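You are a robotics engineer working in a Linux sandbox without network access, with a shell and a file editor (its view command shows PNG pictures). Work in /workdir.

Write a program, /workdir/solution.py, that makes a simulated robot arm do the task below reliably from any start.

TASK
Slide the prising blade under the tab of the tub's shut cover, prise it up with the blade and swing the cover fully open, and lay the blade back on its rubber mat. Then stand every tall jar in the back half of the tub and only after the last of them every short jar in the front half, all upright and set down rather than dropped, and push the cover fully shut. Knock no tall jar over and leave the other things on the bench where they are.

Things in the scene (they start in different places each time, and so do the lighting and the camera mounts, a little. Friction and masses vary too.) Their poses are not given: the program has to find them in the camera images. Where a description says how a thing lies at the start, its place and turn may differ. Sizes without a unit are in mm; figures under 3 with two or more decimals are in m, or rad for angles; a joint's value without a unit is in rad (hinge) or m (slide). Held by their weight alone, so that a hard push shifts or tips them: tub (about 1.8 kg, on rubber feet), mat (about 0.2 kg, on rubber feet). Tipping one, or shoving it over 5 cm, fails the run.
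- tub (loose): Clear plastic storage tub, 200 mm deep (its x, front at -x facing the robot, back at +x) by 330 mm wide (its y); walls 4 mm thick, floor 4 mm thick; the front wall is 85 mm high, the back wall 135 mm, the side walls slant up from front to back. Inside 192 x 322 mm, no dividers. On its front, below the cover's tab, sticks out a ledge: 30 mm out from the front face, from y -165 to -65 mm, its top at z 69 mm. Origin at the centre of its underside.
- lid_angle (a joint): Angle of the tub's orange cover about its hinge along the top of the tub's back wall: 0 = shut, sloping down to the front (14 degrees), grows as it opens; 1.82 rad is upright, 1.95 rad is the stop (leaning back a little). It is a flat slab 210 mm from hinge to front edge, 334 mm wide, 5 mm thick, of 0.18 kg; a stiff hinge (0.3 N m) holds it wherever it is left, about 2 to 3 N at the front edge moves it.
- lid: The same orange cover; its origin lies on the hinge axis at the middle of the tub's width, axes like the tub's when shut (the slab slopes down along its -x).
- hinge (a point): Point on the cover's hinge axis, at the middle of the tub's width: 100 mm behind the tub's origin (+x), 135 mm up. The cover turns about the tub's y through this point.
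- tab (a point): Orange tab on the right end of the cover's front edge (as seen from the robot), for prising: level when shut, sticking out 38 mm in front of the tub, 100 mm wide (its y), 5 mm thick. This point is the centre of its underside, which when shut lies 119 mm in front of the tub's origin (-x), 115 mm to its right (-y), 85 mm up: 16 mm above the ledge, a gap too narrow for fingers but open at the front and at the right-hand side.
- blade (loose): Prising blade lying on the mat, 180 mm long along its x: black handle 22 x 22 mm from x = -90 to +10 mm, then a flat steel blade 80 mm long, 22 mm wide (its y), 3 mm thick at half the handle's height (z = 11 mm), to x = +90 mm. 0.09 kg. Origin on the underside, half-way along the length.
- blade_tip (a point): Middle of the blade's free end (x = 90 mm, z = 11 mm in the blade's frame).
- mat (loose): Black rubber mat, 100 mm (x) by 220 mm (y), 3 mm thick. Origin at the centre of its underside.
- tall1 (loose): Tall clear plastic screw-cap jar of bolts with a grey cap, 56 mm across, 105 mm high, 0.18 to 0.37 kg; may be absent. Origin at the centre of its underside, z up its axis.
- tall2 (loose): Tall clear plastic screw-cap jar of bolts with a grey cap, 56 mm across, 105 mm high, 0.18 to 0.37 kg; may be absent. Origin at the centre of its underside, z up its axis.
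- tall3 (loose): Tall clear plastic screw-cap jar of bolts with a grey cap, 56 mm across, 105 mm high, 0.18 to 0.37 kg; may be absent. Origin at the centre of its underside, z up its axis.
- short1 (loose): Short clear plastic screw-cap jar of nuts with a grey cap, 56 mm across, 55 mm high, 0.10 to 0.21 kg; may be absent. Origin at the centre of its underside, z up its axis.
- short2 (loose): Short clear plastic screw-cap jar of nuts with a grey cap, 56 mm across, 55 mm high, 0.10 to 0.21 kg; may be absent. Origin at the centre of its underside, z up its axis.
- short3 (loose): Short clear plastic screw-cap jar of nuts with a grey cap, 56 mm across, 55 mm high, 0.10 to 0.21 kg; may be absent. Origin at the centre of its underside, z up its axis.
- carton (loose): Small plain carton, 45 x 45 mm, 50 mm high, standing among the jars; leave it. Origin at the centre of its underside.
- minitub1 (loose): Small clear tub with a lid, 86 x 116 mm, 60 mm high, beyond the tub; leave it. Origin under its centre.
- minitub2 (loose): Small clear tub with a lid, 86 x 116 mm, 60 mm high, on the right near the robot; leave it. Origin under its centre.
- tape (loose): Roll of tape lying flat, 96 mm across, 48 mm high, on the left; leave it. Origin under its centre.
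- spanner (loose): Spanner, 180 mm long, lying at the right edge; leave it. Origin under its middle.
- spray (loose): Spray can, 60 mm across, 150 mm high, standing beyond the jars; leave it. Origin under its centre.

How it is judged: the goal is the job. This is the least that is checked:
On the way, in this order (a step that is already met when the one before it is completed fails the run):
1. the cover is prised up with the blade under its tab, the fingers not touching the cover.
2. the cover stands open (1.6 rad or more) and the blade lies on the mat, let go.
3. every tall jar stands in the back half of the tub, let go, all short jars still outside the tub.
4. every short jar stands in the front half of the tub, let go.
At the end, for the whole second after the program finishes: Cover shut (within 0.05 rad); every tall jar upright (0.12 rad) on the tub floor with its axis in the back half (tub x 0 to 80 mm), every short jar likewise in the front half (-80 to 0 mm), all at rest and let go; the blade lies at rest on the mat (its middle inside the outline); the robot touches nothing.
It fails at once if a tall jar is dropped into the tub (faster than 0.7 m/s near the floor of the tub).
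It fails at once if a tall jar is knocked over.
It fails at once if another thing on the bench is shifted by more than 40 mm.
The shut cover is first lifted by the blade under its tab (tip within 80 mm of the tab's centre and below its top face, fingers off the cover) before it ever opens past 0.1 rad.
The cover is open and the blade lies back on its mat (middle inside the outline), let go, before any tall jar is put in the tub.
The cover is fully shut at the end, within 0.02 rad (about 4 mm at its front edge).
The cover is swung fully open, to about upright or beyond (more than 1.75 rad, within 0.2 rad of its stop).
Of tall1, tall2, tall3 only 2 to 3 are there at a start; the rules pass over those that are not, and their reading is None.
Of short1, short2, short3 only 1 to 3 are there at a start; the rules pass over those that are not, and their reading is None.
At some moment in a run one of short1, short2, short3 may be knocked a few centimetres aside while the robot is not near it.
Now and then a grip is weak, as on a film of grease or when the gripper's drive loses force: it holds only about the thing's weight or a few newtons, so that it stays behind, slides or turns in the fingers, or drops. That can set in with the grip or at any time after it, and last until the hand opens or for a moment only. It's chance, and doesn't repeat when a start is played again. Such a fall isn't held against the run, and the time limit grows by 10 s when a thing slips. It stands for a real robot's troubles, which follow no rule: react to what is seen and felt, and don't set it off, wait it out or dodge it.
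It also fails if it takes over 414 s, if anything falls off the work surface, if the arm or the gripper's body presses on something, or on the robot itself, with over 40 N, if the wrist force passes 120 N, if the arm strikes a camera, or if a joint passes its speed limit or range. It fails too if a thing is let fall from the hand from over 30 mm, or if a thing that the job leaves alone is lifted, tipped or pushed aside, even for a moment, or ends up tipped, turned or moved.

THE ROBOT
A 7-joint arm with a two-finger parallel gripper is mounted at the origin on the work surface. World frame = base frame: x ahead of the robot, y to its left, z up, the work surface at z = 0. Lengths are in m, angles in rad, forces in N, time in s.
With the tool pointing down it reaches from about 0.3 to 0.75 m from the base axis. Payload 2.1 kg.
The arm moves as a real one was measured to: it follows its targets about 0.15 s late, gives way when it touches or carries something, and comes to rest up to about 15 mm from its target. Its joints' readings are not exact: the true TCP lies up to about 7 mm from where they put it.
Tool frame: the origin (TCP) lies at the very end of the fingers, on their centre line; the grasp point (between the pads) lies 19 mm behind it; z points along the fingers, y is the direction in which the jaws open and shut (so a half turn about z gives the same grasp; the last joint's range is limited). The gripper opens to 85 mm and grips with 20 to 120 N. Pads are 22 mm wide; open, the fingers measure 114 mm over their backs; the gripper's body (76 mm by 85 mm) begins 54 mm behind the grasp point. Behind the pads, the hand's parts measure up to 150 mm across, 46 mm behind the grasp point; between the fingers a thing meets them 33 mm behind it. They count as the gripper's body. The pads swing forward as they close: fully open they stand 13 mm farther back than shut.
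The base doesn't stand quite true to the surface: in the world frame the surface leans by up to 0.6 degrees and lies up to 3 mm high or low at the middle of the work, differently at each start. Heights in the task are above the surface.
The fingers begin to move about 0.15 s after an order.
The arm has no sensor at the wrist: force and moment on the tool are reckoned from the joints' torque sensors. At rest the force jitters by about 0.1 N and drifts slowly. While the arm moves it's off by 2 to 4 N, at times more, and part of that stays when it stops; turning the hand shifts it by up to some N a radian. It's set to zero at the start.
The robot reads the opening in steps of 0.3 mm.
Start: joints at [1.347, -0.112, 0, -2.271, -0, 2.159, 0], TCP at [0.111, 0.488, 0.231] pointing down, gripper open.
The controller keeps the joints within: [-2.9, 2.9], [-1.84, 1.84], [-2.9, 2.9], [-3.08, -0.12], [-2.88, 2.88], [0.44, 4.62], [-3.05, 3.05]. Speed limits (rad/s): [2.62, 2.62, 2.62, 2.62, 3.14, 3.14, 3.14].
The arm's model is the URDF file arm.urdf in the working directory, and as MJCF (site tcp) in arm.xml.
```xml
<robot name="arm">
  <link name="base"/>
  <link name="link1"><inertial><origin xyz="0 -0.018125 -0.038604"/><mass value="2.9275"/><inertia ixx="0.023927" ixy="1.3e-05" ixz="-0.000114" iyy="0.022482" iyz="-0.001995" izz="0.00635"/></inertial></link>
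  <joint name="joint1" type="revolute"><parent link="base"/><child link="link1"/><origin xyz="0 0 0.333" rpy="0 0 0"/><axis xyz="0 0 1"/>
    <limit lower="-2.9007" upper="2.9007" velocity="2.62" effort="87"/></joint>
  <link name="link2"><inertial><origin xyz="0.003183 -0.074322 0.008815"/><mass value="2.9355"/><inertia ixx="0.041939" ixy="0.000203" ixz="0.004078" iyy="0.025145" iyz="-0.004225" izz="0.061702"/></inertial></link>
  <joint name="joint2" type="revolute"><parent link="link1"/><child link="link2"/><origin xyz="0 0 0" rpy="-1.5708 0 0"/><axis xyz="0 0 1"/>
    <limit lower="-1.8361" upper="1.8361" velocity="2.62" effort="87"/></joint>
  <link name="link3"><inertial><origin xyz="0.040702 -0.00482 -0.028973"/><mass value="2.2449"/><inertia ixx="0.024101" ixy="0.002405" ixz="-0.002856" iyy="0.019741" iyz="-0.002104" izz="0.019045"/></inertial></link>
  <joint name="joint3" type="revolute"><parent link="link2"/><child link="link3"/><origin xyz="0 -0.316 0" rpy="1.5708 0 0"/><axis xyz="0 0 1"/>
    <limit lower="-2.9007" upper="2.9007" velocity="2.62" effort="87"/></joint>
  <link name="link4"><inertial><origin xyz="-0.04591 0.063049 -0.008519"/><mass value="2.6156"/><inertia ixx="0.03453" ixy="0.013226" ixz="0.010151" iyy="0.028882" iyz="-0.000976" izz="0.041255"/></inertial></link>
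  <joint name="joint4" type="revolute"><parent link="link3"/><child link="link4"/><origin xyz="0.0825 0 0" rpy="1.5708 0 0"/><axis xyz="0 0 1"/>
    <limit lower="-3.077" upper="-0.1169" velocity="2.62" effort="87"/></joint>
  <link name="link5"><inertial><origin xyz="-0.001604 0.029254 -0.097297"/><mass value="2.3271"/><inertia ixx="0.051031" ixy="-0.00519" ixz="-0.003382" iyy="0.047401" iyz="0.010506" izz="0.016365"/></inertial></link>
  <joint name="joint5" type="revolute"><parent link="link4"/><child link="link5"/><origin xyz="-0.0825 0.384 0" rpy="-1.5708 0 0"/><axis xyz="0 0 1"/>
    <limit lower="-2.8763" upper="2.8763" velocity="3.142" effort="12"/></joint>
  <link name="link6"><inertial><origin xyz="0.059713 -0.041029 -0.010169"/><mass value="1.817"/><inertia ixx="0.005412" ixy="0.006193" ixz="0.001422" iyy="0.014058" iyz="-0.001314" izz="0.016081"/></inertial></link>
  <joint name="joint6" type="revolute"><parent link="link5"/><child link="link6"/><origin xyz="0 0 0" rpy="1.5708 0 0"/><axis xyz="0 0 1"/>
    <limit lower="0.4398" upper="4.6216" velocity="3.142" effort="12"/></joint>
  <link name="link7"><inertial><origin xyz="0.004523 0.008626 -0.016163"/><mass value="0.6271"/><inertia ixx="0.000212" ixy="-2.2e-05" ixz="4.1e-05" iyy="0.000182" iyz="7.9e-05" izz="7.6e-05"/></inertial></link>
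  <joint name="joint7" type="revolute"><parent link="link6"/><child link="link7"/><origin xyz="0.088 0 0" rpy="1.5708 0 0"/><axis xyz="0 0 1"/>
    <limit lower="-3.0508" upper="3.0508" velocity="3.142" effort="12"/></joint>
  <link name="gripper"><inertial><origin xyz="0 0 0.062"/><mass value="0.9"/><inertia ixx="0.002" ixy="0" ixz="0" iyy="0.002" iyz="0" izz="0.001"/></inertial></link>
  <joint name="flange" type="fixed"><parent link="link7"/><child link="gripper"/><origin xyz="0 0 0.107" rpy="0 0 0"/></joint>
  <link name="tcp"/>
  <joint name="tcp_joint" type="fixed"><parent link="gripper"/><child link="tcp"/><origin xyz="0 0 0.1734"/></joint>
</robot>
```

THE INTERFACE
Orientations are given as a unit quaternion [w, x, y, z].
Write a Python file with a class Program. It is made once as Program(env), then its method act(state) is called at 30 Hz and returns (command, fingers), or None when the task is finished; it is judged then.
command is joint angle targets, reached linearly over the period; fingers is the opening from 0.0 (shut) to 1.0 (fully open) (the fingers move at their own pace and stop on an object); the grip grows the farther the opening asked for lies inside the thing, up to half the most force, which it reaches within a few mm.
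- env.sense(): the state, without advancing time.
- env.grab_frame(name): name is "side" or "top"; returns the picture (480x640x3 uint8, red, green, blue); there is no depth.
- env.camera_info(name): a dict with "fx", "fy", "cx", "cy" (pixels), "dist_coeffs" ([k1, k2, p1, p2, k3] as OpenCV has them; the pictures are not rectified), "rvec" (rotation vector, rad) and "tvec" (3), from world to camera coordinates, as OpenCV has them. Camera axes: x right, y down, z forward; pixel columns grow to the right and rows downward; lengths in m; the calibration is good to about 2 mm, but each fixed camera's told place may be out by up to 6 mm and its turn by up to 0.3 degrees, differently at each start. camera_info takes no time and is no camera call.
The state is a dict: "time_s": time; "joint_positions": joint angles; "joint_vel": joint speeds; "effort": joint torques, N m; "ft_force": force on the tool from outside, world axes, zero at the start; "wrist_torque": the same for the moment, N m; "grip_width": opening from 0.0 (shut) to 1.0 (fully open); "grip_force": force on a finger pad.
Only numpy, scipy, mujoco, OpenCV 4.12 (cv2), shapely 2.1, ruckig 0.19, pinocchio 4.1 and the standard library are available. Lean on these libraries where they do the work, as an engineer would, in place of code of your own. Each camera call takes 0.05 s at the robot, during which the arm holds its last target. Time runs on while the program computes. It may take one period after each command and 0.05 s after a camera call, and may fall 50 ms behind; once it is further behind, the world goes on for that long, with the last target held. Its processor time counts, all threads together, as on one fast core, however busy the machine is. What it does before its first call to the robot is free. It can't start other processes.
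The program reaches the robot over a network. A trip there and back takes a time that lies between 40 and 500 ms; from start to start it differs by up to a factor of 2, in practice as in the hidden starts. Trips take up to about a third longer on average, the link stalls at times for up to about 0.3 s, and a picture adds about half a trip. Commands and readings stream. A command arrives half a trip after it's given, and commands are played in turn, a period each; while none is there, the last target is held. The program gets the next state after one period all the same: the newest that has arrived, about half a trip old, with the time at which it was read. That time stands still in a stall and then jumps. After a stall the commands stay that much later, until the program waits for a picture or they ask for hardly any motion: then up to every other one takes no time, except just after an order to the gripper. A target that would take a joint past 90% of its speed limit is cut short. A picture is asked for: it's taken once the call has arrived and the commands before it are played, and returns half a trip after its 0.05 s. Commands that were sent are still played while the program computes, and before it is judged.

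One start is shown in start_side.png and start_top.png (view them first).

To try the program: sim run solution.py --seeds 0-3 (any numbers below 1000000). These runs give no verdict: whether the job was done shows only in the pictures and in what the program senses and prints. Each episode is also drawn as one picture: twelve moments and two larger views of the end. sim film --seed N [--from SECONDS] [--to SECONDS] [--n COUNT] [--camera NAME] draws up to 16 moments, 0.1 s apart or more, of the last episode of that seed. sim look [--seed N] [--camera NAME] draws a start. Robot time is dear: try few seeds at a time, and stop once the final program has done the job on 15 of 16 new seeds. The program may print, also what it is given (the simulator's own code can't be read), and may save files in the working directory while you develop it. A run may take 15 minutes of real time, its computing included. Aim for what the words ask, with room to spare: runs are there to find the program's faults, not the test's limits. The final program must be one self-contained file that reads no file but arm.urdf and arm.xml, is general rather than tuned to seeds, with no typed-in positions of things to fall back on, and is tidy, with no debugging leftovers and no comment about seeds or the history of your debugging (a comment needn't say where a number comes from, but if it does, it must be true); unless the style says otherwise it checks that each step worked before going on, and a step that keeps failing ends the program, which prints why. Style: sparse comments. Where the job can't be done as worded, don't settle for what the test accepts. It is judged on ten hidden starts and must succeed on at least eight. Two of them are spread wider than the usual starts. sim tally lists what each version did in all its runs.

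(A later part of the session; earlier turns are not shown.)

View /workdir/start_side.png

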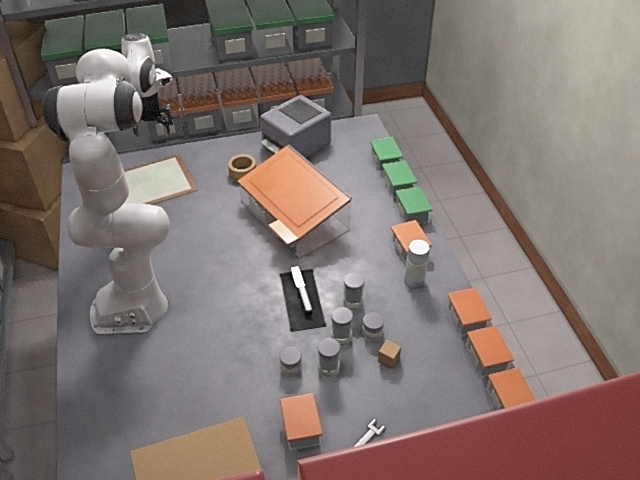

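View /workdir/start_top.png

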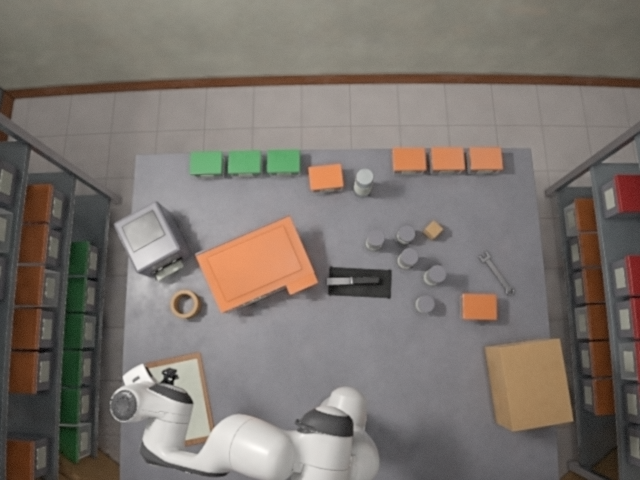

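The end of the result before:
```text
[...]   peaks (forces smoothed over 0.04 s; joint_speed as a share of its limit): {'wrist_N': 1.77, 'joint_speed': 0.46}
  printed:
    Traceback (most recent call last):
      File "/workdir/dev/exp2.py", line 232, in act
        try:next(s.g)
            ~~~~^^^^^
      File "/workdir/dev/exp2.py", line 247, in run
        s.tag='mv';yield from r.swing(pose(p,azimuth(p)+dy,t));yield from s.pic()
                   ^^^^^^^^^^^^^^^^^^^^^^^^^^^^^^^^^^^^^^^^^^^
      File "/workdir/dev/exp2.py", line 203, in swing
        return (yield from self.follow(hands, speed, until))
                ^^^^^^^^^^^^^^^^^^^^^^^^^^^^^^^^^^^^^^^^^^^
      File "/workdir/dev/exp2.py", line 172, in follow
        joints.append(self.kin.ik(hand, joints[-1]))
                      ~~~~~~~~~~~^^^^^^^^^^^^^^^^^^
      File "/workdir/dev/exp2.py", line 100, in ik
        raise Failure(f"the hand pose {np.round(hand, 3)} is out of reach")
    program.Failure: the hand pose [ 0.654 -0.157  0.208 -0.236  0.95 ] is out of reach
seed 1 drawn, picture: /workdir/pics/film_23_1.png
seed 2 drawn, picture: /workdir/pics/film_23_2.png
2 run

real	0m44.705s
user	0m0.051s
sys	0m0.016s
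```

```bash
cd /workdir; cat > dev/t.py <<'E'
import sys;sys.path.insert(0,'dev')
from a_motion import *
np.set_printoptions(precision=3,suppress=True,linewidth=170)
st={'joint_positions':np.array([1.347,-.112,0,-2.271,0,2.159,0])}
r=Robot(st)
for p,t,dy in [((.45,.35,.22),.95,0),((.6,.22,.22),.95,0),((.5,.1,.2),.95,0),((.5,.1,.2),0,0),((.5,.1,.2),0,1.3),((.68,.0,.22),.95,0),((.62,-.25,.2),.95,0)]:
    n=0
    try:
        for _ in r.swing(pose(p,azimuth(p)+dy,t)):n+=1
    except Failure as e:print(e)
    print(n,r.ref)
E
python dev/t.py
```

```text
55 [ 0.661  0.016 -0.    -2.793 -0.     3.759  0.   ]
36 [ 0.351  0.161 -0.    -2.574 -0.     3.685 -0.   ]
33 [ 0.197 -0.03  -0.    -2.97  -0.     3.891 -0.   ]
57 [ 0.197 -0.043  0.    -2.279 -0.     2.235  0.   ]
49 [ 0.197 -0.043 -0.    -2.279 -0.     2.235 -1.3  ]
80 [ 0.616  0.253 -0.568 -2.042  2.731  3.073 -2.585]
the hand pose [ 0.654 -0.157  0.208 -0.236  0.95 ] is out of reach
0 [ 0.616  0.253 -0.568 -2.042  2.731  3.073 -2.585]
```

```bash
cd /workdir; python - <<'E'
s=open('dev/b_exp2.py').read()
s=s.replace("[((.45,.35,.22),.95,0),((.6,.22,.22),.95,0),((.5,.1,.2),.95,0),((.5,.1,.2),0,0),((.5,.1,.2),0,1.3),((.68,.0,.22),.95,0),((.62,-.25,.2),.95,0),((.45,-.35,.2),.95,0),((.45,-.3,.16),.26,-.8),((.6,-.15,.2),0,0)]",
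"[((.45,.35,.22),.95,0),((.62,.22,.22),.95,0),((.56,.1,.2),.95,0),((.68,.0,.22),.95,0),((.62,-.25,.2),.95,0),((.45,-.35,.2),.95,0),((.6,-.15,.2),0,0),((.45,-.3,.2),.2,-.8),((.5,.1,.2),0,0),((.5,.1,.2),0,1.3),((.35,.0,.1),0,-1.3)]").replace('.26,','.2,')
open('dev/b_exp2.py','w').write(s)
E
cat dev/a_motion.py dev/b_exp2.py > dev/exp2.py; cat > dev/t.py <<'E'
import sys;sys.path.insert(0,'dev')
from exp2 import *
class Env:
    def grab_frame(s,n):return 0
    def sense(s):return 0
    def camera_info(s,n):raise SystemExit('ok')
st={'joint_positions':np.array([1.347,-.112,0,-2.271,0,2.159,0]),'joint_vel':np.zeros(7),'ft_force':np.zeros(3)}
p=Program(Env());n=0
while 1:
    p.act(st);st['joint_positions']=p.r.ref
E
python dev/t.py 2>&1 | tail -3 | tee /tmp/o; grep -q ok /tmp/o && time sim run dev/exp2.py --seeds 1-2
```

```text
[ 0.35 -0.02 -0.02]
ok
seed 1: ran (78.81 s, 0.1 s of it while the program computed)
  peaks (forces smoothed over 0.04 s; joint_speed as a share of its limit): {'wrist_N': 14.11, 'joint_speed': 0.46}
  printed:
    [ 0.35152906 -0.0199028   0.00235482]
    data/e2_5561368.pkl
seed 2: ran (74.3 s, 0.08 s of it while the program computed)
  peaks (forces smoothed over 0.04 s; joint_speed as a share of its limit): {'wrist_N': 12.3, 'joint_speed': 0.46}
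  printed:
    [ 3.50457855e-01 -1.99773906e-02 -2.98909441e-04]
    data/e2_5650952.pkl
seed 1 drawn, picture: /workdir/pics/film_25_1.png
seed 2 drawn, picture: /workdir/pics/film_25_2.png
2 run

real	2m25.542s
user	0m0.048s
sys	0m0.012s
```

```bash
cd /workdir; mv data/e2_5561368.pkl data/e2_1.pkl; mv data/e2_5650952.pkl data/e2_2.pkl; cat > dev/p2.py <<'E'
import sys;sys.path.insert(0,'dev')
from a_motion import *
import pickle
from v1 import Cam
np.set_printoptions(precision=1,suppress=True,linewidth=170)
k=Kinematics()
log,ims,info=pickle.load(open('data/e2_1.pkl','rb'))
last=None
for i,(st,ref,c,h,t,trim) in enumerate(log):
    if t not in('mv','') and (i%10==0 or t!=last):
        p,R=k.fk(st['joint_positions'])
        print(t,i,h[:3]*1e3,(p-h[:3])*1e3,'rot',Rotation.from_matrix(R@hand_rotation(*h[3:]).T).as_rotvec()*1e3,'F',st['ft_force'],'trim',np.round(trim*1e3))
    last=t
T=[]
for s in (1,2):
  log,ims,info=pickle.load(open(f'data/e2_{s}.pkl','rb'))
  for st,im in ims[1:]:
    p,R=k.fk(st['joint_positions'])
    for n in im:
        if n=='top' and abs(R[2,2])>.8:continue
        c=Cam(info[n]);P=p+np.array([[x,y,z] for x in(-.011,.011) for y in(-.0145,.0145) for z in(-.03,0)])@R.T
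        u=(P@c.R.T+c.t)@c.K.T;u=u[:,:2]/u[:,2:];m=u.mean(0)
        M=np.array([[7,0,140-7*m[0]],[0,7,140-7*m[1]]])
        w=np.clip(255*(np.maximum(cv2.warpAffine(c.und(im[n]),M,(280,280),flags=cv2.INTER_CUBIC),0)/255)**.7,0,255).astype(np.uint8)
        cv2.polylines(w,[cv2.convexHull((u*7+M[:,2]).astype(np.int32))],True,(0,255,0));T.append(w)
cv2.imwrite('/tmp/T.png',np.vstack([np.hstack(T[i:i+6]) for i in range(0,36,6)])[...,::-1])
E
python dev/p2.py
```

View /tmp/T.png

```text
settle 786 [ 550. -250.  230.] [-1.8  2.5 27.5] rot [ 4.3 12.8 -0.3] F [-6.   0.4  0.4] trim [-5. -6.  7.  0.  4. -7. -2.]
settle 790 [ 550. -250.  230.] [-1.7  2.4  7.9] rot [ 4.6 14.2  0.5] F [-5.5 -0.6  0.2] trim [-5. -8.  7.  1.  4. -7. -3.]
settle 800 [ 550. -250.  230.] [ 0.3  0.8 -4. ] rot [ 1.1  7.  -0.2] F [-6.5  0.7 -0.4] trim [ -7. -12.   7.   1.   6.  -6.  -5.]
settle 810 [ 550. -250.  230.] [ 1.2 -0.4  3.6] rot [-4.  -4.8 -1.3] F [-7.   0.2 -1.2] trim [ -8. -12.   8.  -0.   7.  -6.  -6.]
settle 820 [ 550. -250.  230.] [ 0.  -0.   3.4] rot [-2.9 -4.2 -0.9] F [-6.7  0.7 -0.3] trim [ -8. -10.   8.  -0.   7.  -6.  -7.]
settle 830 [ 550. -250.  230.] [-1.   0.4  2. ] rot [-1.5 -2.1 -0.3] F [-5.5 -0.6 -0.7] trim [-8. -7.  8.  1.  7. -6. -7.]
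down 838 [ 550. -250.  230.] [-1.4  0.6  0.2] rot [0.  0.6 0. ] F [-6.2 -1.5  0.3] trim [-8. -5.  8.  2.  7. -6. -7.]
down 840 [ 550.  -250.   229.4] [-1.4  0.6  0.3] rot [0.4 1.4 0.1] F [-5.8 -1.3  0.9] trim [-8. -5.  8.  3.  7. -6. -7.]
down 850 [ 550.  -250.   217.4] [-1.   0.4 12. ] rot [-0.2  0.3 -0.2] F [-5.6 -1.   0.4] trim [-8. -4.  8.  4.  7. -6. -7.]
down 860 [ 550.  -250.   204.1] [-0.8  0.3 16.9] rot [2.4 4.1 0.5] F [-5.7 -0.4 -0.1] trim [-8. -4.  8.  5.  7. -6. -7.]
down 870 [ 550.  -250.   191.4] [ 0.1 -0.1 14.9] rot [2.6 4.6 0.6] F [-5.6  0.1  0.8] trim [-8. -6.  8.  4.  7. -6. -7.]
settle 876 [ 550. -250.  190.] [ 0.1 -0.1  9.7] rot [2.2 3.7 0.4] F [-5.4  0.5  0.9] trim [-8. -7.  8.  4.  7. -5. -7.]
settle 880 [ 550. -250.  190.] [ 0.1 -0.2  3.9] rot [1.6 2.8 0.3] F [-4.7 -1.6  0.1] trim [-8. -8.  8.  3.  7. -5. -7.]
settle 890 [ 550. -250.  190.] [ 0.7 -0.6  0.1] rot [ 0.2  0.6 -0.2] F [-5.5 -0.2  0.4] trim [ -8. -10.   8.   2.   7.  -5.  -7.]
side 891 [ 550. -250.  190.] [ 0.7 -0.6  0.1] rot [ 0.1  0.5 -0.1] F [-5.4 -0.3  0.6] trim [ -8. -10.   8.   2.   7.  -5.  -7.]
side 900 [ 552.5 -246.2  190. ] [-1.5 -4.5  0.3] rot [-0.5 -0.6 -0.3] F [-5.6  0.   0.7] trim [ -8. -10.   8.   1.   7.  -4.  -7.]
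side 910 [ 556.2 -240.7  190. ] [-4.4 -9.1  1.6] rot [-1.3 -2.7  1.7] F [-5.9  0.2 -0.4] trim [ -8. -11.   8.  -1.   7.  -4.  -7.]
side 920 [ 559.9 -235.1  190. ] [-6.  -9.9  1.7] rot [-0.2 -3.1  9.2] F [-6.4 -0.4 -0.6] trim [ -6. -11.   6.  -2.   7.  -4.  -5.]
side 930 [ 563.6 -229.6  190. ] [-6.8 -9.7  1.8] rot [ 1.  -3.8 10.2] F [-7.5 -1.7 -1.1] trim [ -3. -10.   2.  -2.   6.  -3.  -1.]
side 940 [ 567.3 -224.   190. ] [-6.7 -9.7  1.9] rot [ 1.8 -5.9  7.4] F [-8.1 -0.9 -1.8] trim [ 1. -8. -2. -1.  4. -3.  4.]
side 950 [ 570. -220.  190.] [-5.2 -8.4  1.4] rot [ 4.1 -5.8  2.4] F [-6.6 -1.   0.1] trim [ 4. -7. -5. -1.  1. -3.  9.]
settle 952 [ 570. -220.  190.] [-4.6 -7.4  1.2] rot [ 4.5 -5.7  1.4] F [-7.  -1.3 -0.9] trim [ 5. -7. -5. -1.  0. -3.  9.]
settle 960 [ 570. -220.  190.] [-1.7 -3.2  0.7] rot [ 5.3 -4.9 -1.8] F [-5.8 -1.8 -0.4] trim [ 7. -7. -7. -1. -3. -4. 12.]
up 969 [ 570. -220.  190.] [ 0.6  0.3 -0.1] rot [ 4.  -2.5 -3.9] F [-6.3 -0.7  0.4] trim [ 7. -6. -7. -1. -6. -4. 13.]
up 970 [ 570.  -220.   190.2] [ 0.6  0.2 -0.3] rot [ 3.7 -2.4 -4.1] F [-6.4 -0.8  0.3] trim [ 7. -6. -7. -1. -6. -4. 13.]
up 980 [ 570.  -220.   203.7] [  0.3  -0.5 -14. ] rot [ 1.4 -0.8 -4.6] F [-7.3 -0.   0.8] trim [ 7. -7. -6. -1. -8. -4. 13.]
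up 990 [ 570.  -220.   220.4] [  0.4  -0.6 -30.5] rot [-0.6 -0.3 -3.6] F [-7.   0.2  0.1] trim [ 6. -7. -5. -1. -8. -5. 12.]
up 1000 [ 570.  -220.   236.8] [  1.6  -0.8 -28.9] rot [-4.1 -5.  -1.9] F [-5.3  0.1 -2.4] trim [ 5. -8. -4. -2. -7. -6. 10.]
settle 1085 [580. 200. 240.] [-2.7 -3.4 48.7] rot [-5.8  8.8 -5. ] F [-5.3 -0.9  3.4] trim [ 4. -2. -7.  3. -5. -9.  8.]
settle 1090 [580. 200. 240.] [-2.5 -3.5 22.9] rot [-7.3 13.2 -5.1] F [-4.7  0.5  0.7] trim [ 4. -3. -6.  4. -4. -8.  7.]
settle 1100 [580. 200. 240.] [ 0.3 -3.3 -7. ] rot [-6.7 11.  -6.1] F [-6.7 -1.1 -0.3] trim [ 3. -6. -4.  4. -3. -5.  6.]
settle 1110 [580. 200. 240.] [ 2.6 -2.  -4.8] rot [-3.8  2.4 -5.3] F [-7.3 -0.9 -0.5] trim [  3. -12.  -2.   2.  -2.  -7.   4.]
settle 1120 [580. 200. 240.] [ 3.7 -0.1  3.7] rot [  0.9 -10.7  -3. ] F [-6.8 -0.4 -0.8] trim [  2. -14.  -0.   0.  -0.  -8.   3.]
settle 1130 [580. 200. 240.] [2.  0.8 4.7] rot [  1.4 -11.4  -0.8] F [-5.4 -1.3 -1.2] trim [  1. -13.   1.  -2.   1. -10.   1.]
settle 1140 [580. 200. 240.] [-0.2  0.5  4.8] rot [ 1.  -9.9 -0.1] F [-4.4 -0.7 -0.3] trim [ -0.  -9.   1.  -1.   2. -12.  -0.]
settle 1150 [580. 200. 240.] [-2.4 -0.3  3. ] rot [-1.8 -2.1 -0.1] F [-5.  -0.2 -0.7] trim [ -1.  -5.   2.   2.   4. -11.  -2.]
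settle 1160 [580. 200. 240.] [-3.1 -0.5 -0.3] rot [-3.6  3.2 -0.2] F [-4.8 -1.2  0.5] trim [ -3.  -1.   2.   4.   5. -10.  -3.]
settle 1170 [580. 200. 240.] [-1.8 -0.2 -0.5] rot [-3.5  2.9 -0.3] F [-4.7 -0.   0.5] trim [-4.  0.  2.  7.  7. -9. -5.]
down 1177 [580. 200. 240.] [ 0.3  0.  -1.2] rot [-3.5  3.  -1.1] F [-5.  -0.3  0.7] trim [-4. -0.  3.  6.  8. -8. -6.]
down 1180 [580.  200.  238.7] [ 0.7  0.  -0.1] rot [-3.5  2.9 -1.4] F [-5.3 -0.2  1.2] trim [-4. -1.  3.  6.  8. -8. -6.]
down 1190 [580.  200.  226.1] [ 1.5 -0.  12.9] rot [-2.6  2.2 -2.4] F [-5.6 -0.   0.4] trim [-5. -3.  3.  3.  9. -6. -8.]
down 1200 [580.  200.  212.8] [ 0.5 -0.4 23.2] rot [-2.4  5.1 -2.7] F [-4.8 -1.   1.6] trim [-5. -6.  4.  0. 10. -5. -9.]
down 1210 [580.  200.  200.7] [-0.5 -0.7 21. ] rot [-2.1  5.7 -2. ] F [-4.7 -0.2  0.3] trim [ -5.  -8.   4.  -0.  10.  -4. -10.]
settle 1215 [580. 200. 200.] [-0.7 -0.7 16.7] rot [-1.8  5.3 -1.7] F [-5.3 -1.   0.2] trim [ -5.  -9.   4.  -0.  10.  -4. -10.]
settle 1220 [580. 200. 200.] [-0.9 -0.8  8.7] rot [-1.3  3.9 -1.1] F [-5.9 -0.1  2.6] trim [ -5.  -9.   4.  -0.  10.  -3. -10.]
settle 1230 [580. 200. 200.] [-0.3 -0.5 -0.6] rot [-0.4  1.  -0.5] F [-6.3 -0.7  1.4] trim [ -5.  -9.   5.   0.  10.  -3. -10.]
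side 1231 [580. 200. 200.] [-0.3 -0.5 -0.6] rot [-0.3  0.7 -0.5] F [-6.4 -0.8  1.4] trim [ -5.  -9.   5.   0.  10.  -3. -10.]
side 1240 [582.5 203.8 200. ] [-2.1 -4.  -0.2] rot [ 0.6 -1.9 -0.4] F [-7.2 -0.9  1.6] trim [ -6.  -9.   5.   1.  10.  -4. -10.]
side 1250 [586.2 209.3 200. ] [-5.2 -8.8  0.6] rot [ 1.3 -3.9  0.6] F [-7.  -2.4  0.8] trim [ -6.  -9.   5.   1.  10.  -5. -10.]
side 1260 [589.9 214.9 200. ] [-4.7 -6.9  3.5] rot [  4.6 -10.3   9.5] F [-6.1 -0.7  0.2] trim [-5. -9.  4. -0. 10. -8. -9.]
side 1270 [593.6 220.4 200. ] [-5.1 -7.2  2.7] rot [ 5.  -8.  10.8] F [-7.  -1.8 -0.7] trim [ -4.  -8.   1.  -1.   9. -10.  -5.]
side 1280 [597.3 226.  200. ] [-6.  -8.8  1.5] rot [ 5.3 -3.6  7.1] F [-7.1 -1.7 -0.7] trim [ -2.  -8.  -2.  -2.   7. -12.  -0.]
side 1290 [600. 230. 200.] [-5.9 -8.7  0.7] rot [ 5.7 -0.1  2.5] F [-6.8 -1.3 -0.7] trim [  0.  -8.  -4.  -2.   4. -13.   3.]
settle 1292 [600. 230. 200.] [-5.  -7.2  0.5] rot [5.9 0.7 1. ] F [-6.7 -2.6 -0.8] trim [  1.  -8.  -4.  -2.   3. -13.   4.]
settle 1300 [600. 230. 200.] [-2.3 -2.9  0.3] rot [ 5.9  2.1 -1.7] F [-6.1 -3.  -0.9] trim [  2.  -8.  -5.  -2.   0. -13.   6.]
up 1307 [600. 230. 200.] [-0.8 -1.1 -0.2] rot [ 4.3  2.7 -2.8] F [-6.3 -1.4  0. ] trim [  2.  -8.  -5.  -2.  -2. -13.   7.]
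up 1310 [600.  230.  201.5] [-0.7 -1.3 -1.9] rot [ 3.7  2.8 -3.1] F [-6.3 -1.3  0.2] trim [  3.  -8.  -5.  -1.  -3. -13.   8.]
up 1320 [600.  230.  217.1] [ -0.6  -1.5 -17.4] rot [ 1.   2.  -2.9] F [-6.9 -0.8  0. ] trim [  3.  -7.  -5.  -0.  -5. -13.   9.]
up 1330 [600.  230.  233.7] [  0.6  -0.9 -29.2] rot [-0.2  0.1 -1.8] F [-6.9 -0.3 -0.9] trim [  3.  -7.  -4.   0.  -5. -13.   9.]
up 1340 [600.  230.  248.9] [  0.2  -0.8 -25.4] rot [-0.5 -1.6 -1.2] F [-6.7 -0.4 -2.5] trim [  3.  -7.  -4.   0.  -5. -13.   9.]
settle 1450 [330. -50.  90.] [-4.3  1.7 41.8] rot [1.1 4.9 1.3] F [-1.1  0.3  1.6] trim [-2. -1.  6. -0. -4. -1. -1.]
settle 1460 [330. -50.  90.] [-4.6  1.8  0.5] rot [1.1 6.8 2. ] F [-0.5 -0.4  1.8] trim [-4.  0.  7.  3. -4. -1. -1.]
settle 1470 [330. -50.  90.] [-1.3  1.4 -5.7] rot [0.5 3.8 2.6] F [-4.   0.4  0.2] trim [-6. -6.  8.  6. -3. -7. -2.]
settle 1480 [330. -50.  90.] [ 5.1  0.  -0.8] rot [-1.3 -6.1  1.9] F [-3.   1.2 -1.8] trim [ -8. -13.   8.   4.  -3. -14.  -3.]
settle 1490 [330. -50.  90.] [ 4.1 -0.3  4.2] rot [-1.4 -5.2  1. ] F [-2.2 -0.4 -1.6] trim [ -9. -14.   9.   0.  -2. -13.  -3.]
settle 1500 [330. -50.  90.] [-1.8  0.2  1.6] rot [-0.1  4.1  0.4] F [-1.5  0.3 -1.1] trim [ -9. -11.   9.  -2.  -2.  -8.  -3.]
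settle 1510 [330. -50.  90.] [-3.5  0.2  0.5] rot [ 0.1  5.9 -0.2] F [-1.4 -0.8 -0.1] trim [-9. -7.  9. -1. -1. -4. -4.]
settle 1520 [330. -50.  90.] [-3.   0.1 -1.6] rot [-0.1  4.3 -0.2] F [-1.2  0.2  0.3] trim [-9. -5.  9.  2. -1. -2. -4.]
settle 1530 [330. -50.  90.] [-1.1 -0.1 -1.6] rot [-0.9 -0.7 -0.1] F [-2.8  0.3 -0.7] trim [-9. -5.  9.  4. -0. -3. -4.]
settle 1540 [330. -50.  90.] [ 2.9 -0.8  0. ] rot [-1.5 -4.7 -0.1] F [-4.4 -0.7 -1. ] trim [-9. -7.  9.  3.  0. -6. -4.]
settle 1550 [330. -50.  90.] [ 3.5 -0.8  0.3] rot [-1.6 -5.5  0. ] F [-4.7 -0.9 -1.4] trim [ -9. -10.   9.   1.   1.  -9.  -4.]
down 1555 [330. -50.  90.] [ 2.8 -0.7  0.1] rot [-1.3 -3.   0.1] F [-4.5 -0.7 -1.3] trim [ -9. -11.   9.   0.   1. -10.  -4.]
down 1560 [330.  -50.   86.7] [ 2.2 -0.6  3.4] rot [-1.  -1.   0.1] F [-3.7 -0.3 -1.4] trim [ -9. -12.   9.  -1.   1. -10.  -4.]
down 1570 [330.  -50.   73.4] [-1.  -0.1 17.3] rot [-0.6  1.6  0. ] F [-2.4 -0.7 -0.6] trim [ -9. -12.   9.  -2.   2.  -8.  -5.]
down 1580 [330.  -50.   60.1] [-4.2  0.3 20.5] rot [ 0.1  5.7 -0.1] F [-2.4  0.6  2.9] trim [ -9. -11.   9.   0.   2.  -8.  -5.]
down 1590 [330. -50.  50.] [-3.6  0.2 16.8] rot [ 0.1  5.4 -0.2] F [-2.3 -1.   1.6] trim [ -9. -10.   9.   3.   2.  -9.  -5.]
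settle 1593 [330. -50.  50.] [-3.   0.1 12.9] rot [-0.1  4.  -0.2] F [-2.  -0.   1.8] trim [ -9. -10.   9.   4.   3.  -8.  -5.]
settle 1600 [330. -50.  50.] [-1.7 -0.   5.8] rot [-0.6  0.2 -0.1] F [-1.5 -0.4  2. ] trim [-9. -9.  9.  5.  3. -9. -5.]
settle 1610 [330. -50.  50.] [ 3.1 -0.8  0.7] rot [-0.7 -0.9 -0.1] F [-3.2 -0.1  0.3] trim [-9. -9.  9.  5.  3. -8. -5.]
settle 1620 [330. -50.  50.] [ 3.9 -0.8  0.8] rot [-0.8 -1.5  0. ] F [-2.4 -0.9 -0.2] trim [ -8. -12.   9.   0.   4.  -8.  -5.]
settle 1630 [330. -50.  50.] [ 1.8 -0.5 -0.2] rot [-0.3  1.9  0.1] F [-0.2 -1.6 -0.1] trim [ -8. -15.   9.  -4.   4.  -7.  -6.]
settle 1640 [330. -50.  50.] [-1.1 -0.   0.5] rot [-0.6  0.4  0.1] F [-0.8 -1.3 -0.5] trim [ -8. -15.   9.  -4.   5.  -6.  -6.]
settle 1650 [330. -50.  50.] [-2.3  0.1  1.1] rot [-0.8 -0.9  0.2] F [-0.3 -0.5 -0.7] trim [ -8. -12.   9.  -2.   5.  -5.  -6.]
settle 1660 [330. -50.  50.] [-2.   0.1  1.1] rot [-0.9 -1.8  0.1] F [-0.8 -1.5 -0.3] trim [-8. -7.  9.  1.  6. -4. -6.]
settle 1670 [330. -50.  50.] [ 1.5 -0.4  0.2] rot [-0.8 -0.8  0.3] F [-2.5 -0.   0.9] trim [-8. -5.  9.  2.  6. -4. -6.]
settle 1680 [330. -50.  50.] [ 1.7 -0.4 -0.7] rot [-0.4  1.7  0.3] F [-2.5  0.2  1.5] trim [-8. -8.  9. -0.  7. -4. -6.]
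settle 1690 [330. -50.  50.] [ 1.7 -0.4 -0.7] rot [-0.4  1.7  0.4] F [-2.1  0.3  1.3] trim [ -8. -12.   9.  -3.   7.  -4.  -7.]
side 1698 [330. -50.  50.] [-0.5 -0.1 -1. ] rot [-0.2  2.9  0.4] F [-2.2  0.3  0.9] trim [ -8. -14.   9.  -4.   8.  -4.  -7.]
side 1700 [330.2 -49.7  50. ] [-1.5 -0.2 -0.6] rot [-0.4  2.1  0.4] F [-2.1  0.6  0.5] trim [ -8. -14.   9.  -4.   8.  -4.  -7.]
side 1710 [333.6 -44.6  50. ] [-5.6 -5.3  0.7] rot [-0.9 -1.2  0.5] F [-2.5 -0.8 -0.2] trim [ -7. -11.   9.  -2.   8.  -4.  -7.]
side 1720 [337.3 -39.   50. ] [-4.3 -8.   1.7] rot [-2.  -5.2  8. ] F [-3.6 -0.9  0.4] trim [-7. -8.  7. -0.  8. -4. -7.]
side 1730 [341.  -33.5  50. ] [-3.4 -8.   0.3] rot [-1.2 -2.3  8.9] F [-3.4 -1.   0.1] trim [-7. -9.  4. -2.  8. -5. -6.]
side 1740 [344.7 -27.9  50. ] [ -4.3 -10.   -0. ] rot [-1.  -2.2  6.3] F [-3.8 -2.4 -0.5] trim [ -6. -11.   1.  -4.   8.  -5.  -5.]
side 1750 [348.4 -22.4  50. ] [-4.6 -9.8 -0.1] rot [-0.6 -3.   1.9] F [-4.  -2.7  0.2] trim [ -5. -13.  -2.  -6.   8.  -6.  -4.]
settle 1759 [350. -20.  50.] [-3.7 -7.5  0. ] rot [-0.1 -2.7 -0.3] F [-3.8 -2.4 -0.5] trim [ -4. -15.  -3.  -7.   8.  -8.  -4.]
settle 1760 [350. -20.  50.] [-3.4 -7.   0. ] rot [-0.1 -2.6 -0.4] F [-3.4 -2.2 -0.2] trim [ -4. -15.  -3.  -7.   8.  -8.  -4.]
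settle 1770 [350. -20.  50.] [-1.2 -2.7 -0.1] rot [ 0.3 -1.2 -1.3] F [-2.2 -1.5  0.1] trim [ -3. -15.  -4.  -7.   7.  -9.  -4.]
settle 1780 [350. -20.  50.] [-1.6 -3.1 -0.2] rot [ 0.6  0.2 -2.7] F [-1.7 -0.5  0.1] trim [ -1. -14.  -3.  -6.   7.  -9.  -1.]
settle 1790 [350. -20.  50.] [-1.3 -2.3 -0.1] rot [ 0.6 -0.  -1.5] F [-1.9 -0.9  0.3] trim [  2. -13.  -3.  -4.   7.  -9.   1.]
up 1798 [350. -20.  50.] [-0.7 -1.3  0. ] rot [ 0.6 -0.3 -1. ] F [-3.1 -1.7 -0. ] trim [  3. -13.  -2.  -4.   7.  -9.   3.]
up 1800 [350.  -20.   50.7] [-0.6 -1.1 -0.7] rot [ 0.6 -0.4 -0.8] F [-3.2 -1.9  0.4] trim [  3. -13.  -2.  -3.   7.  -9.   3.]
up 1810 [350.  -20.   65.4] [ -0.2  -0.3 -15.3] rot [ 0.6 -0.5 -0.7] F [-3.2 -2.8  1.2] trim [  4. -12.  -2.  -3.   6. -10.   4.]
up 1820 [350.  -20.   82.1] [  1.7  -0.  -22.7] rot [ 0.6 -0.5 -0.6] F [-2.3 -1.4 -1.1] trim [  3. -13.  -1.  -4.   6.  -9.   4.]
up 1830 [350. -20.  98.] [  1.4   0.2 -21.5] rot [ 0.7 -1.9 -0.5] F [-1.4  0.5 -0.8] trim [  3. -13.  -1.  -5.   6.  -9.   4.]
touch 1836 [350. -20. 100.] [  0.4   0.2 -12.8] rot [ 0.8 -1.9 -0.5] F [-1.8 -0.5 -1.3] trim [  2. -13.  -1.  -6.   6.  -9.   4.]
touch 1840 [350.  -20.   96.3] [ 0.1  0.3 -4.4] rot [ 0.9 -1.7 -0.4] F [-1.7 -0.5 -1.5] trim [  2. -13.  -1.  -5.   6.  -9.   4.]
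touch 1850 [350.  -20.   65.6] [-0.8  0.4 36.3] rot [ 0.9 -2.3 -0.4] F [-1.8 -0.2 -0.9] trim [  2. -11.  -0.  -4.   5.  -9.   4.]
touch 1860 [350.  -20.   32.9] [-7.3  0.7 45.4] rot [ 1.2  6.1 -0.5] F [-1.3  0.1  1.4] trim [  2. -10.  -0.  -4.   5.  -9.   4.]
touch 1870 [350. -20.  25.] [-7.2  0.6 21.1] rot [ 1.   6.6 -0.5] F [-2.3 -0.3  0.6] trim [  2. -10.   0.  -4.   5.  -9.   4.]
touch 1880 [350. -20.  25.] [-2.7  0.3 -2.5] rot [ 0.8  8.7 -0.6] F [-0.3 -0.1  1.4] trim [  1.  -9.   0.   1.   5. -10.   4.]
touch 1890 [350. -20.  25.] [ 1.5 -0.  -2.1] rot [ 0.6  5.  -0.7] F [-2.8  0.7  0.7] trim [  0. -14.   1.  -2.   5.  -9.   4.]
touch 1900 [350. -20.  25.] [ 3.1 -0.1 -0. ] rot [ 0.3 -0.7 -0.5] F [-3.  -0.4 -0.1] trim [ -0. -19.   1.  -6.   5.  -9.   4.]
touch 1910 [350. -20.  25.] [-1.8  0.2  1.7] rot [ 0.2 -2.  -0.6] F [-0.3 -0.7  0.8] trim [ -1. -17.   2.  -5.   4.  -8.   4.]
touch 1920 [350. -20.  25.] [-2.3  0.2  2. ] rot [ 0.2 -2.5 -0.6] F [-0.6 -0.6  0.9] trim [ -1. -11.   2.  -2.   4.  -8.   4.]
touch 1930 [350. -20.  25.] [-0.9  0.2  1.3] rot [ 0.3 -1.5 -0.6] F [-2.1 -0.3  0.4] trim [-2. -7.  3.  2.  4. -7.  4.]
touch 1940 [350.  -20.   24.9] [ 1.3  0.  -0.5] rot [ 0.4  1.8 -0.6] F [-2.8  0.2  0.3] trim [-2. -7.  3.  1.  4. -7.  4.]
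touch 1950 [350.  -20.   21.4] [1.3 0.  2.7] rot [ 0.5  2.5 -0.6] F [-2.3 -0.2 -0. ] trim [-3. -8.  4. -2.  3. -5.  4.]
touch 1960 [350.  -20.   17.4] [0.5 0.1 5.5] rot [ 0.6  5.1 -0.6] F [-1.6 -0.6  0.9] trim [ -4. -10.   4.  -4.   3.  -3.   4.]
touch 1970 [350.  -20.   13.4] [-0.6  0.1  5.1] rot [ 0.7  6.3 -0.6] F [-1.7 -0.4  0.6] trim [ -4. -12.   5.  -6.   3.  -1.   4.]
touch 1980 [350.  -20.    9.4] [-2.   0.2  5.1] rot [ 0.5  4.2 -0.6] F [-2.2 -0.2  2.8] trim [ -5. -13.   5.  -6.   2.   0.   4.]
touch 1990 [350.  -20.    5.4] [-1.6  0.2  5.9] rot [ 0.2  0.1 -0.5] F [-1.6 -0.   1.4] trim [ -5. -13.   5.  -5.   2.  -0.   4.]
touch 2000 [350.  -20.    1.4] [0.6 0.2 6.9] rot [-0.  -3.9 -0.1] F [-2.6  0.4  2.7] trim [ -6. -12.   6.  -3.   2.  -2.   4.]
touch 2010 [350.  -20.   -2.6] [1.3 0.1 6.9] rot [-0.  -3.2 -0.1] F [-2.2 -0.4  2.1] trim [ -6. -11.   6.  -3.   2.  -2.   4.]
touch 2020 [350.  -20.   -4.2] [1.5 0.1 6.5] rot [-0.  -3.1 -0.1] F [-8.6 -0.4 11.2] trim [ -7. -11.   6.  -3.   2.  -2.   4.]
```

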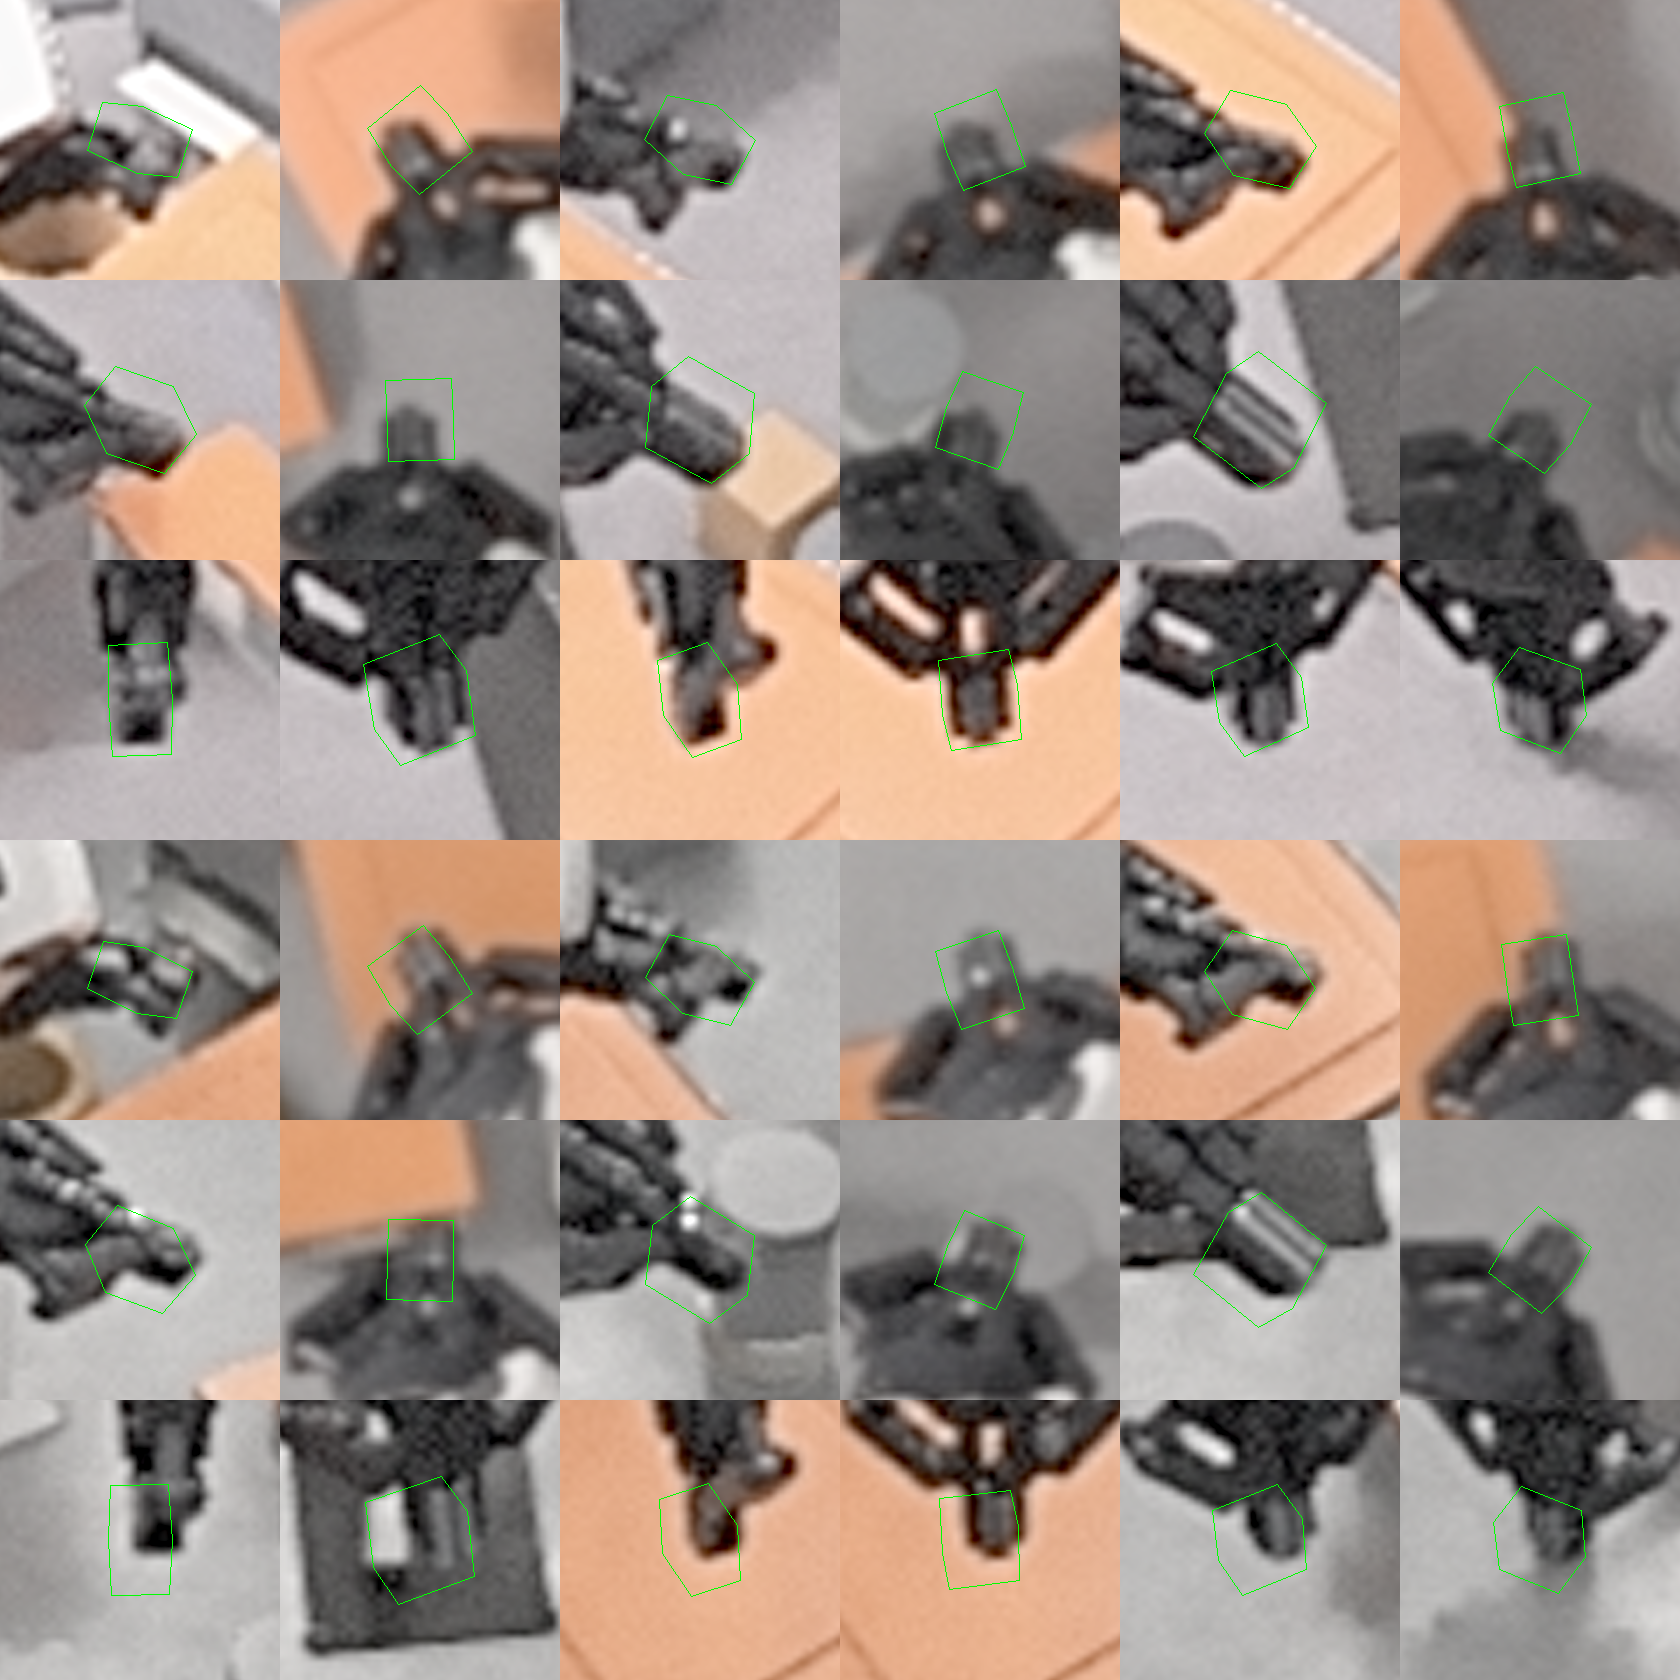

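```bash
cd /workdir; cat > dev/id3.py <<'E'
import sys;sys.path.insert(0,'dev')
from a_motion import *
import pickle
from scipy.ndimage import uniform_filter1d
np.set_printoptions(precision=2,suppress=True,linewidth=170)
k=Kinematics()
for s in (1,2):
  log,ims,info=pickle.load(open(f'data/e2_{s}.pkl','rb'))
  t=np.array([l[0]['time_s'] for l in log]);i0=np.searchsorted(t,ims[-2][0]['time_s'])+10;log=log[i0:-20];t=t[i0:-20]
  Q=np.array([l[0]['joint_positions'] for l in log]);V=np.array([l[0]['joint_vel'] for l in log]);C=np.array([l[2] for l in log])
  tc=np.arange(len(t))/30;tc+=np.percentile(t-tc,80)
  J=[];M=[]
  for q in Q:
    k.fk(q);J.append(k.jacobian(k.data.xpos[k.flange]));mujoco.mj_forward(k.model,k.data)
  J=np.array(J);Vs=uniform_filter1d(V,3,axis=0)
  A=uniform_filter1d(np.gradient(Vs,axis=0)*30,3,axis=0);MA=[]
  for q,v,ac in zip(Q,Vs,A):
    d=k.data;d.qpos[:]=q;d.qvel[:]=0;d.qacc[:]=0;mujoco.mj_inverse(k.model,d);g=d.qfrc_inverse.copy()
    d.qvel[:]=v;d.qacc[:]=ac;mujoco.mj_inverse(k.model,d);MA.append(d.qfrc_inverse-g)
  MA=np.array(MA)
  W=(abs(Vs)>.006)/(1+(abs(Vs).max(1,keepdims=True)/.15));print(s,(W>0).sum(0))
  def res(x):
    e=np.array([np.interp(t-x[0],tc,c) for c in C.T]).T-Q
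    Kx=np.r_[[x[1]]*3,[x[2]]*3];Dx=np.r_[[37]*3,[2]*3]*x[3]
    tau=JOINT_STIFFNESS*e-np.array([4,6,5,5,3,2,1])*x[4]*Vs+np.einsum('nij,ni->nj',J,Kx*np.einsum('nij,nj->ni',J,e)-Dx*np.einsum('nij,nj->ni',J,Vs))
    return ((tau-x[5:12]*np.sign(Vs)-x[12:19]-MA)*W).ravel()
  for fix in (0,1):
    x0=np.r_[.25,400,15,1,1,np.ones(7)*.5,np.zeros(7)]
    r=least_squares(lambda x:np.r_[res(x),fix*100*(x[1:5]/x0[1:5]-1)],x0,loss='soft_l1',f_scale=.1,x_scale='jac');x=r.x
    print(r.cost,x[:5],'F',x[5:12],'b',x[12:],np.sqrt((res(x).reshape(-1,7)**2).sum(0)/(W**2).sum(0)))
E
python dev/id3.py
```

```text
1 [377 933 279 849 301 719 462]
35.90481942017103 [ 0.39 69.51  2.73 -0.    1.16] F [0.77 0.46 0.64 0.34 0.77 0.83 0.33] b [-0.15 -0.3  -0.03  0.1   0.   -0.15 -0.01] [0.66 0.42 0.34 0.36 0.14 0.23 0.19]
52.14214329449562 [  0.39 267.89  13.72   0.95   1.  ] F [0.64 0.62 0.8  0.36 0.82 1.05 0.5 ] b [-0.18 -0.57  0.    0.36  0.04 -0.09  0.02] [0.87 0.54 0.38 0.56 0.23 0.23 0.31]
2 [364 888 305 767 289 738 472]
38.08096664319196 [ 0.31 39.56  2.07 -0.18  0.96] F [0.79 0.4  0.71 0.35 0.8  0.8  0.33] b [-0.12 -0.23  0.06  0.11  0.03 -0.14 -0.02] [0.71 0.44 0.42 0.38 0.14 0.28 0.24]
58.941591708446076 [  0.28 202.06  10.45   0.71   1.  ] F [0.65 0.5  0.84 0.33 0.83 0.99 0.46] b [-0.12 -0.42  0.06  0.32  0.06 -0.11  0.  ] [0.94 0.45 0.54 0.52 0.22 0.32 0.34]
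```

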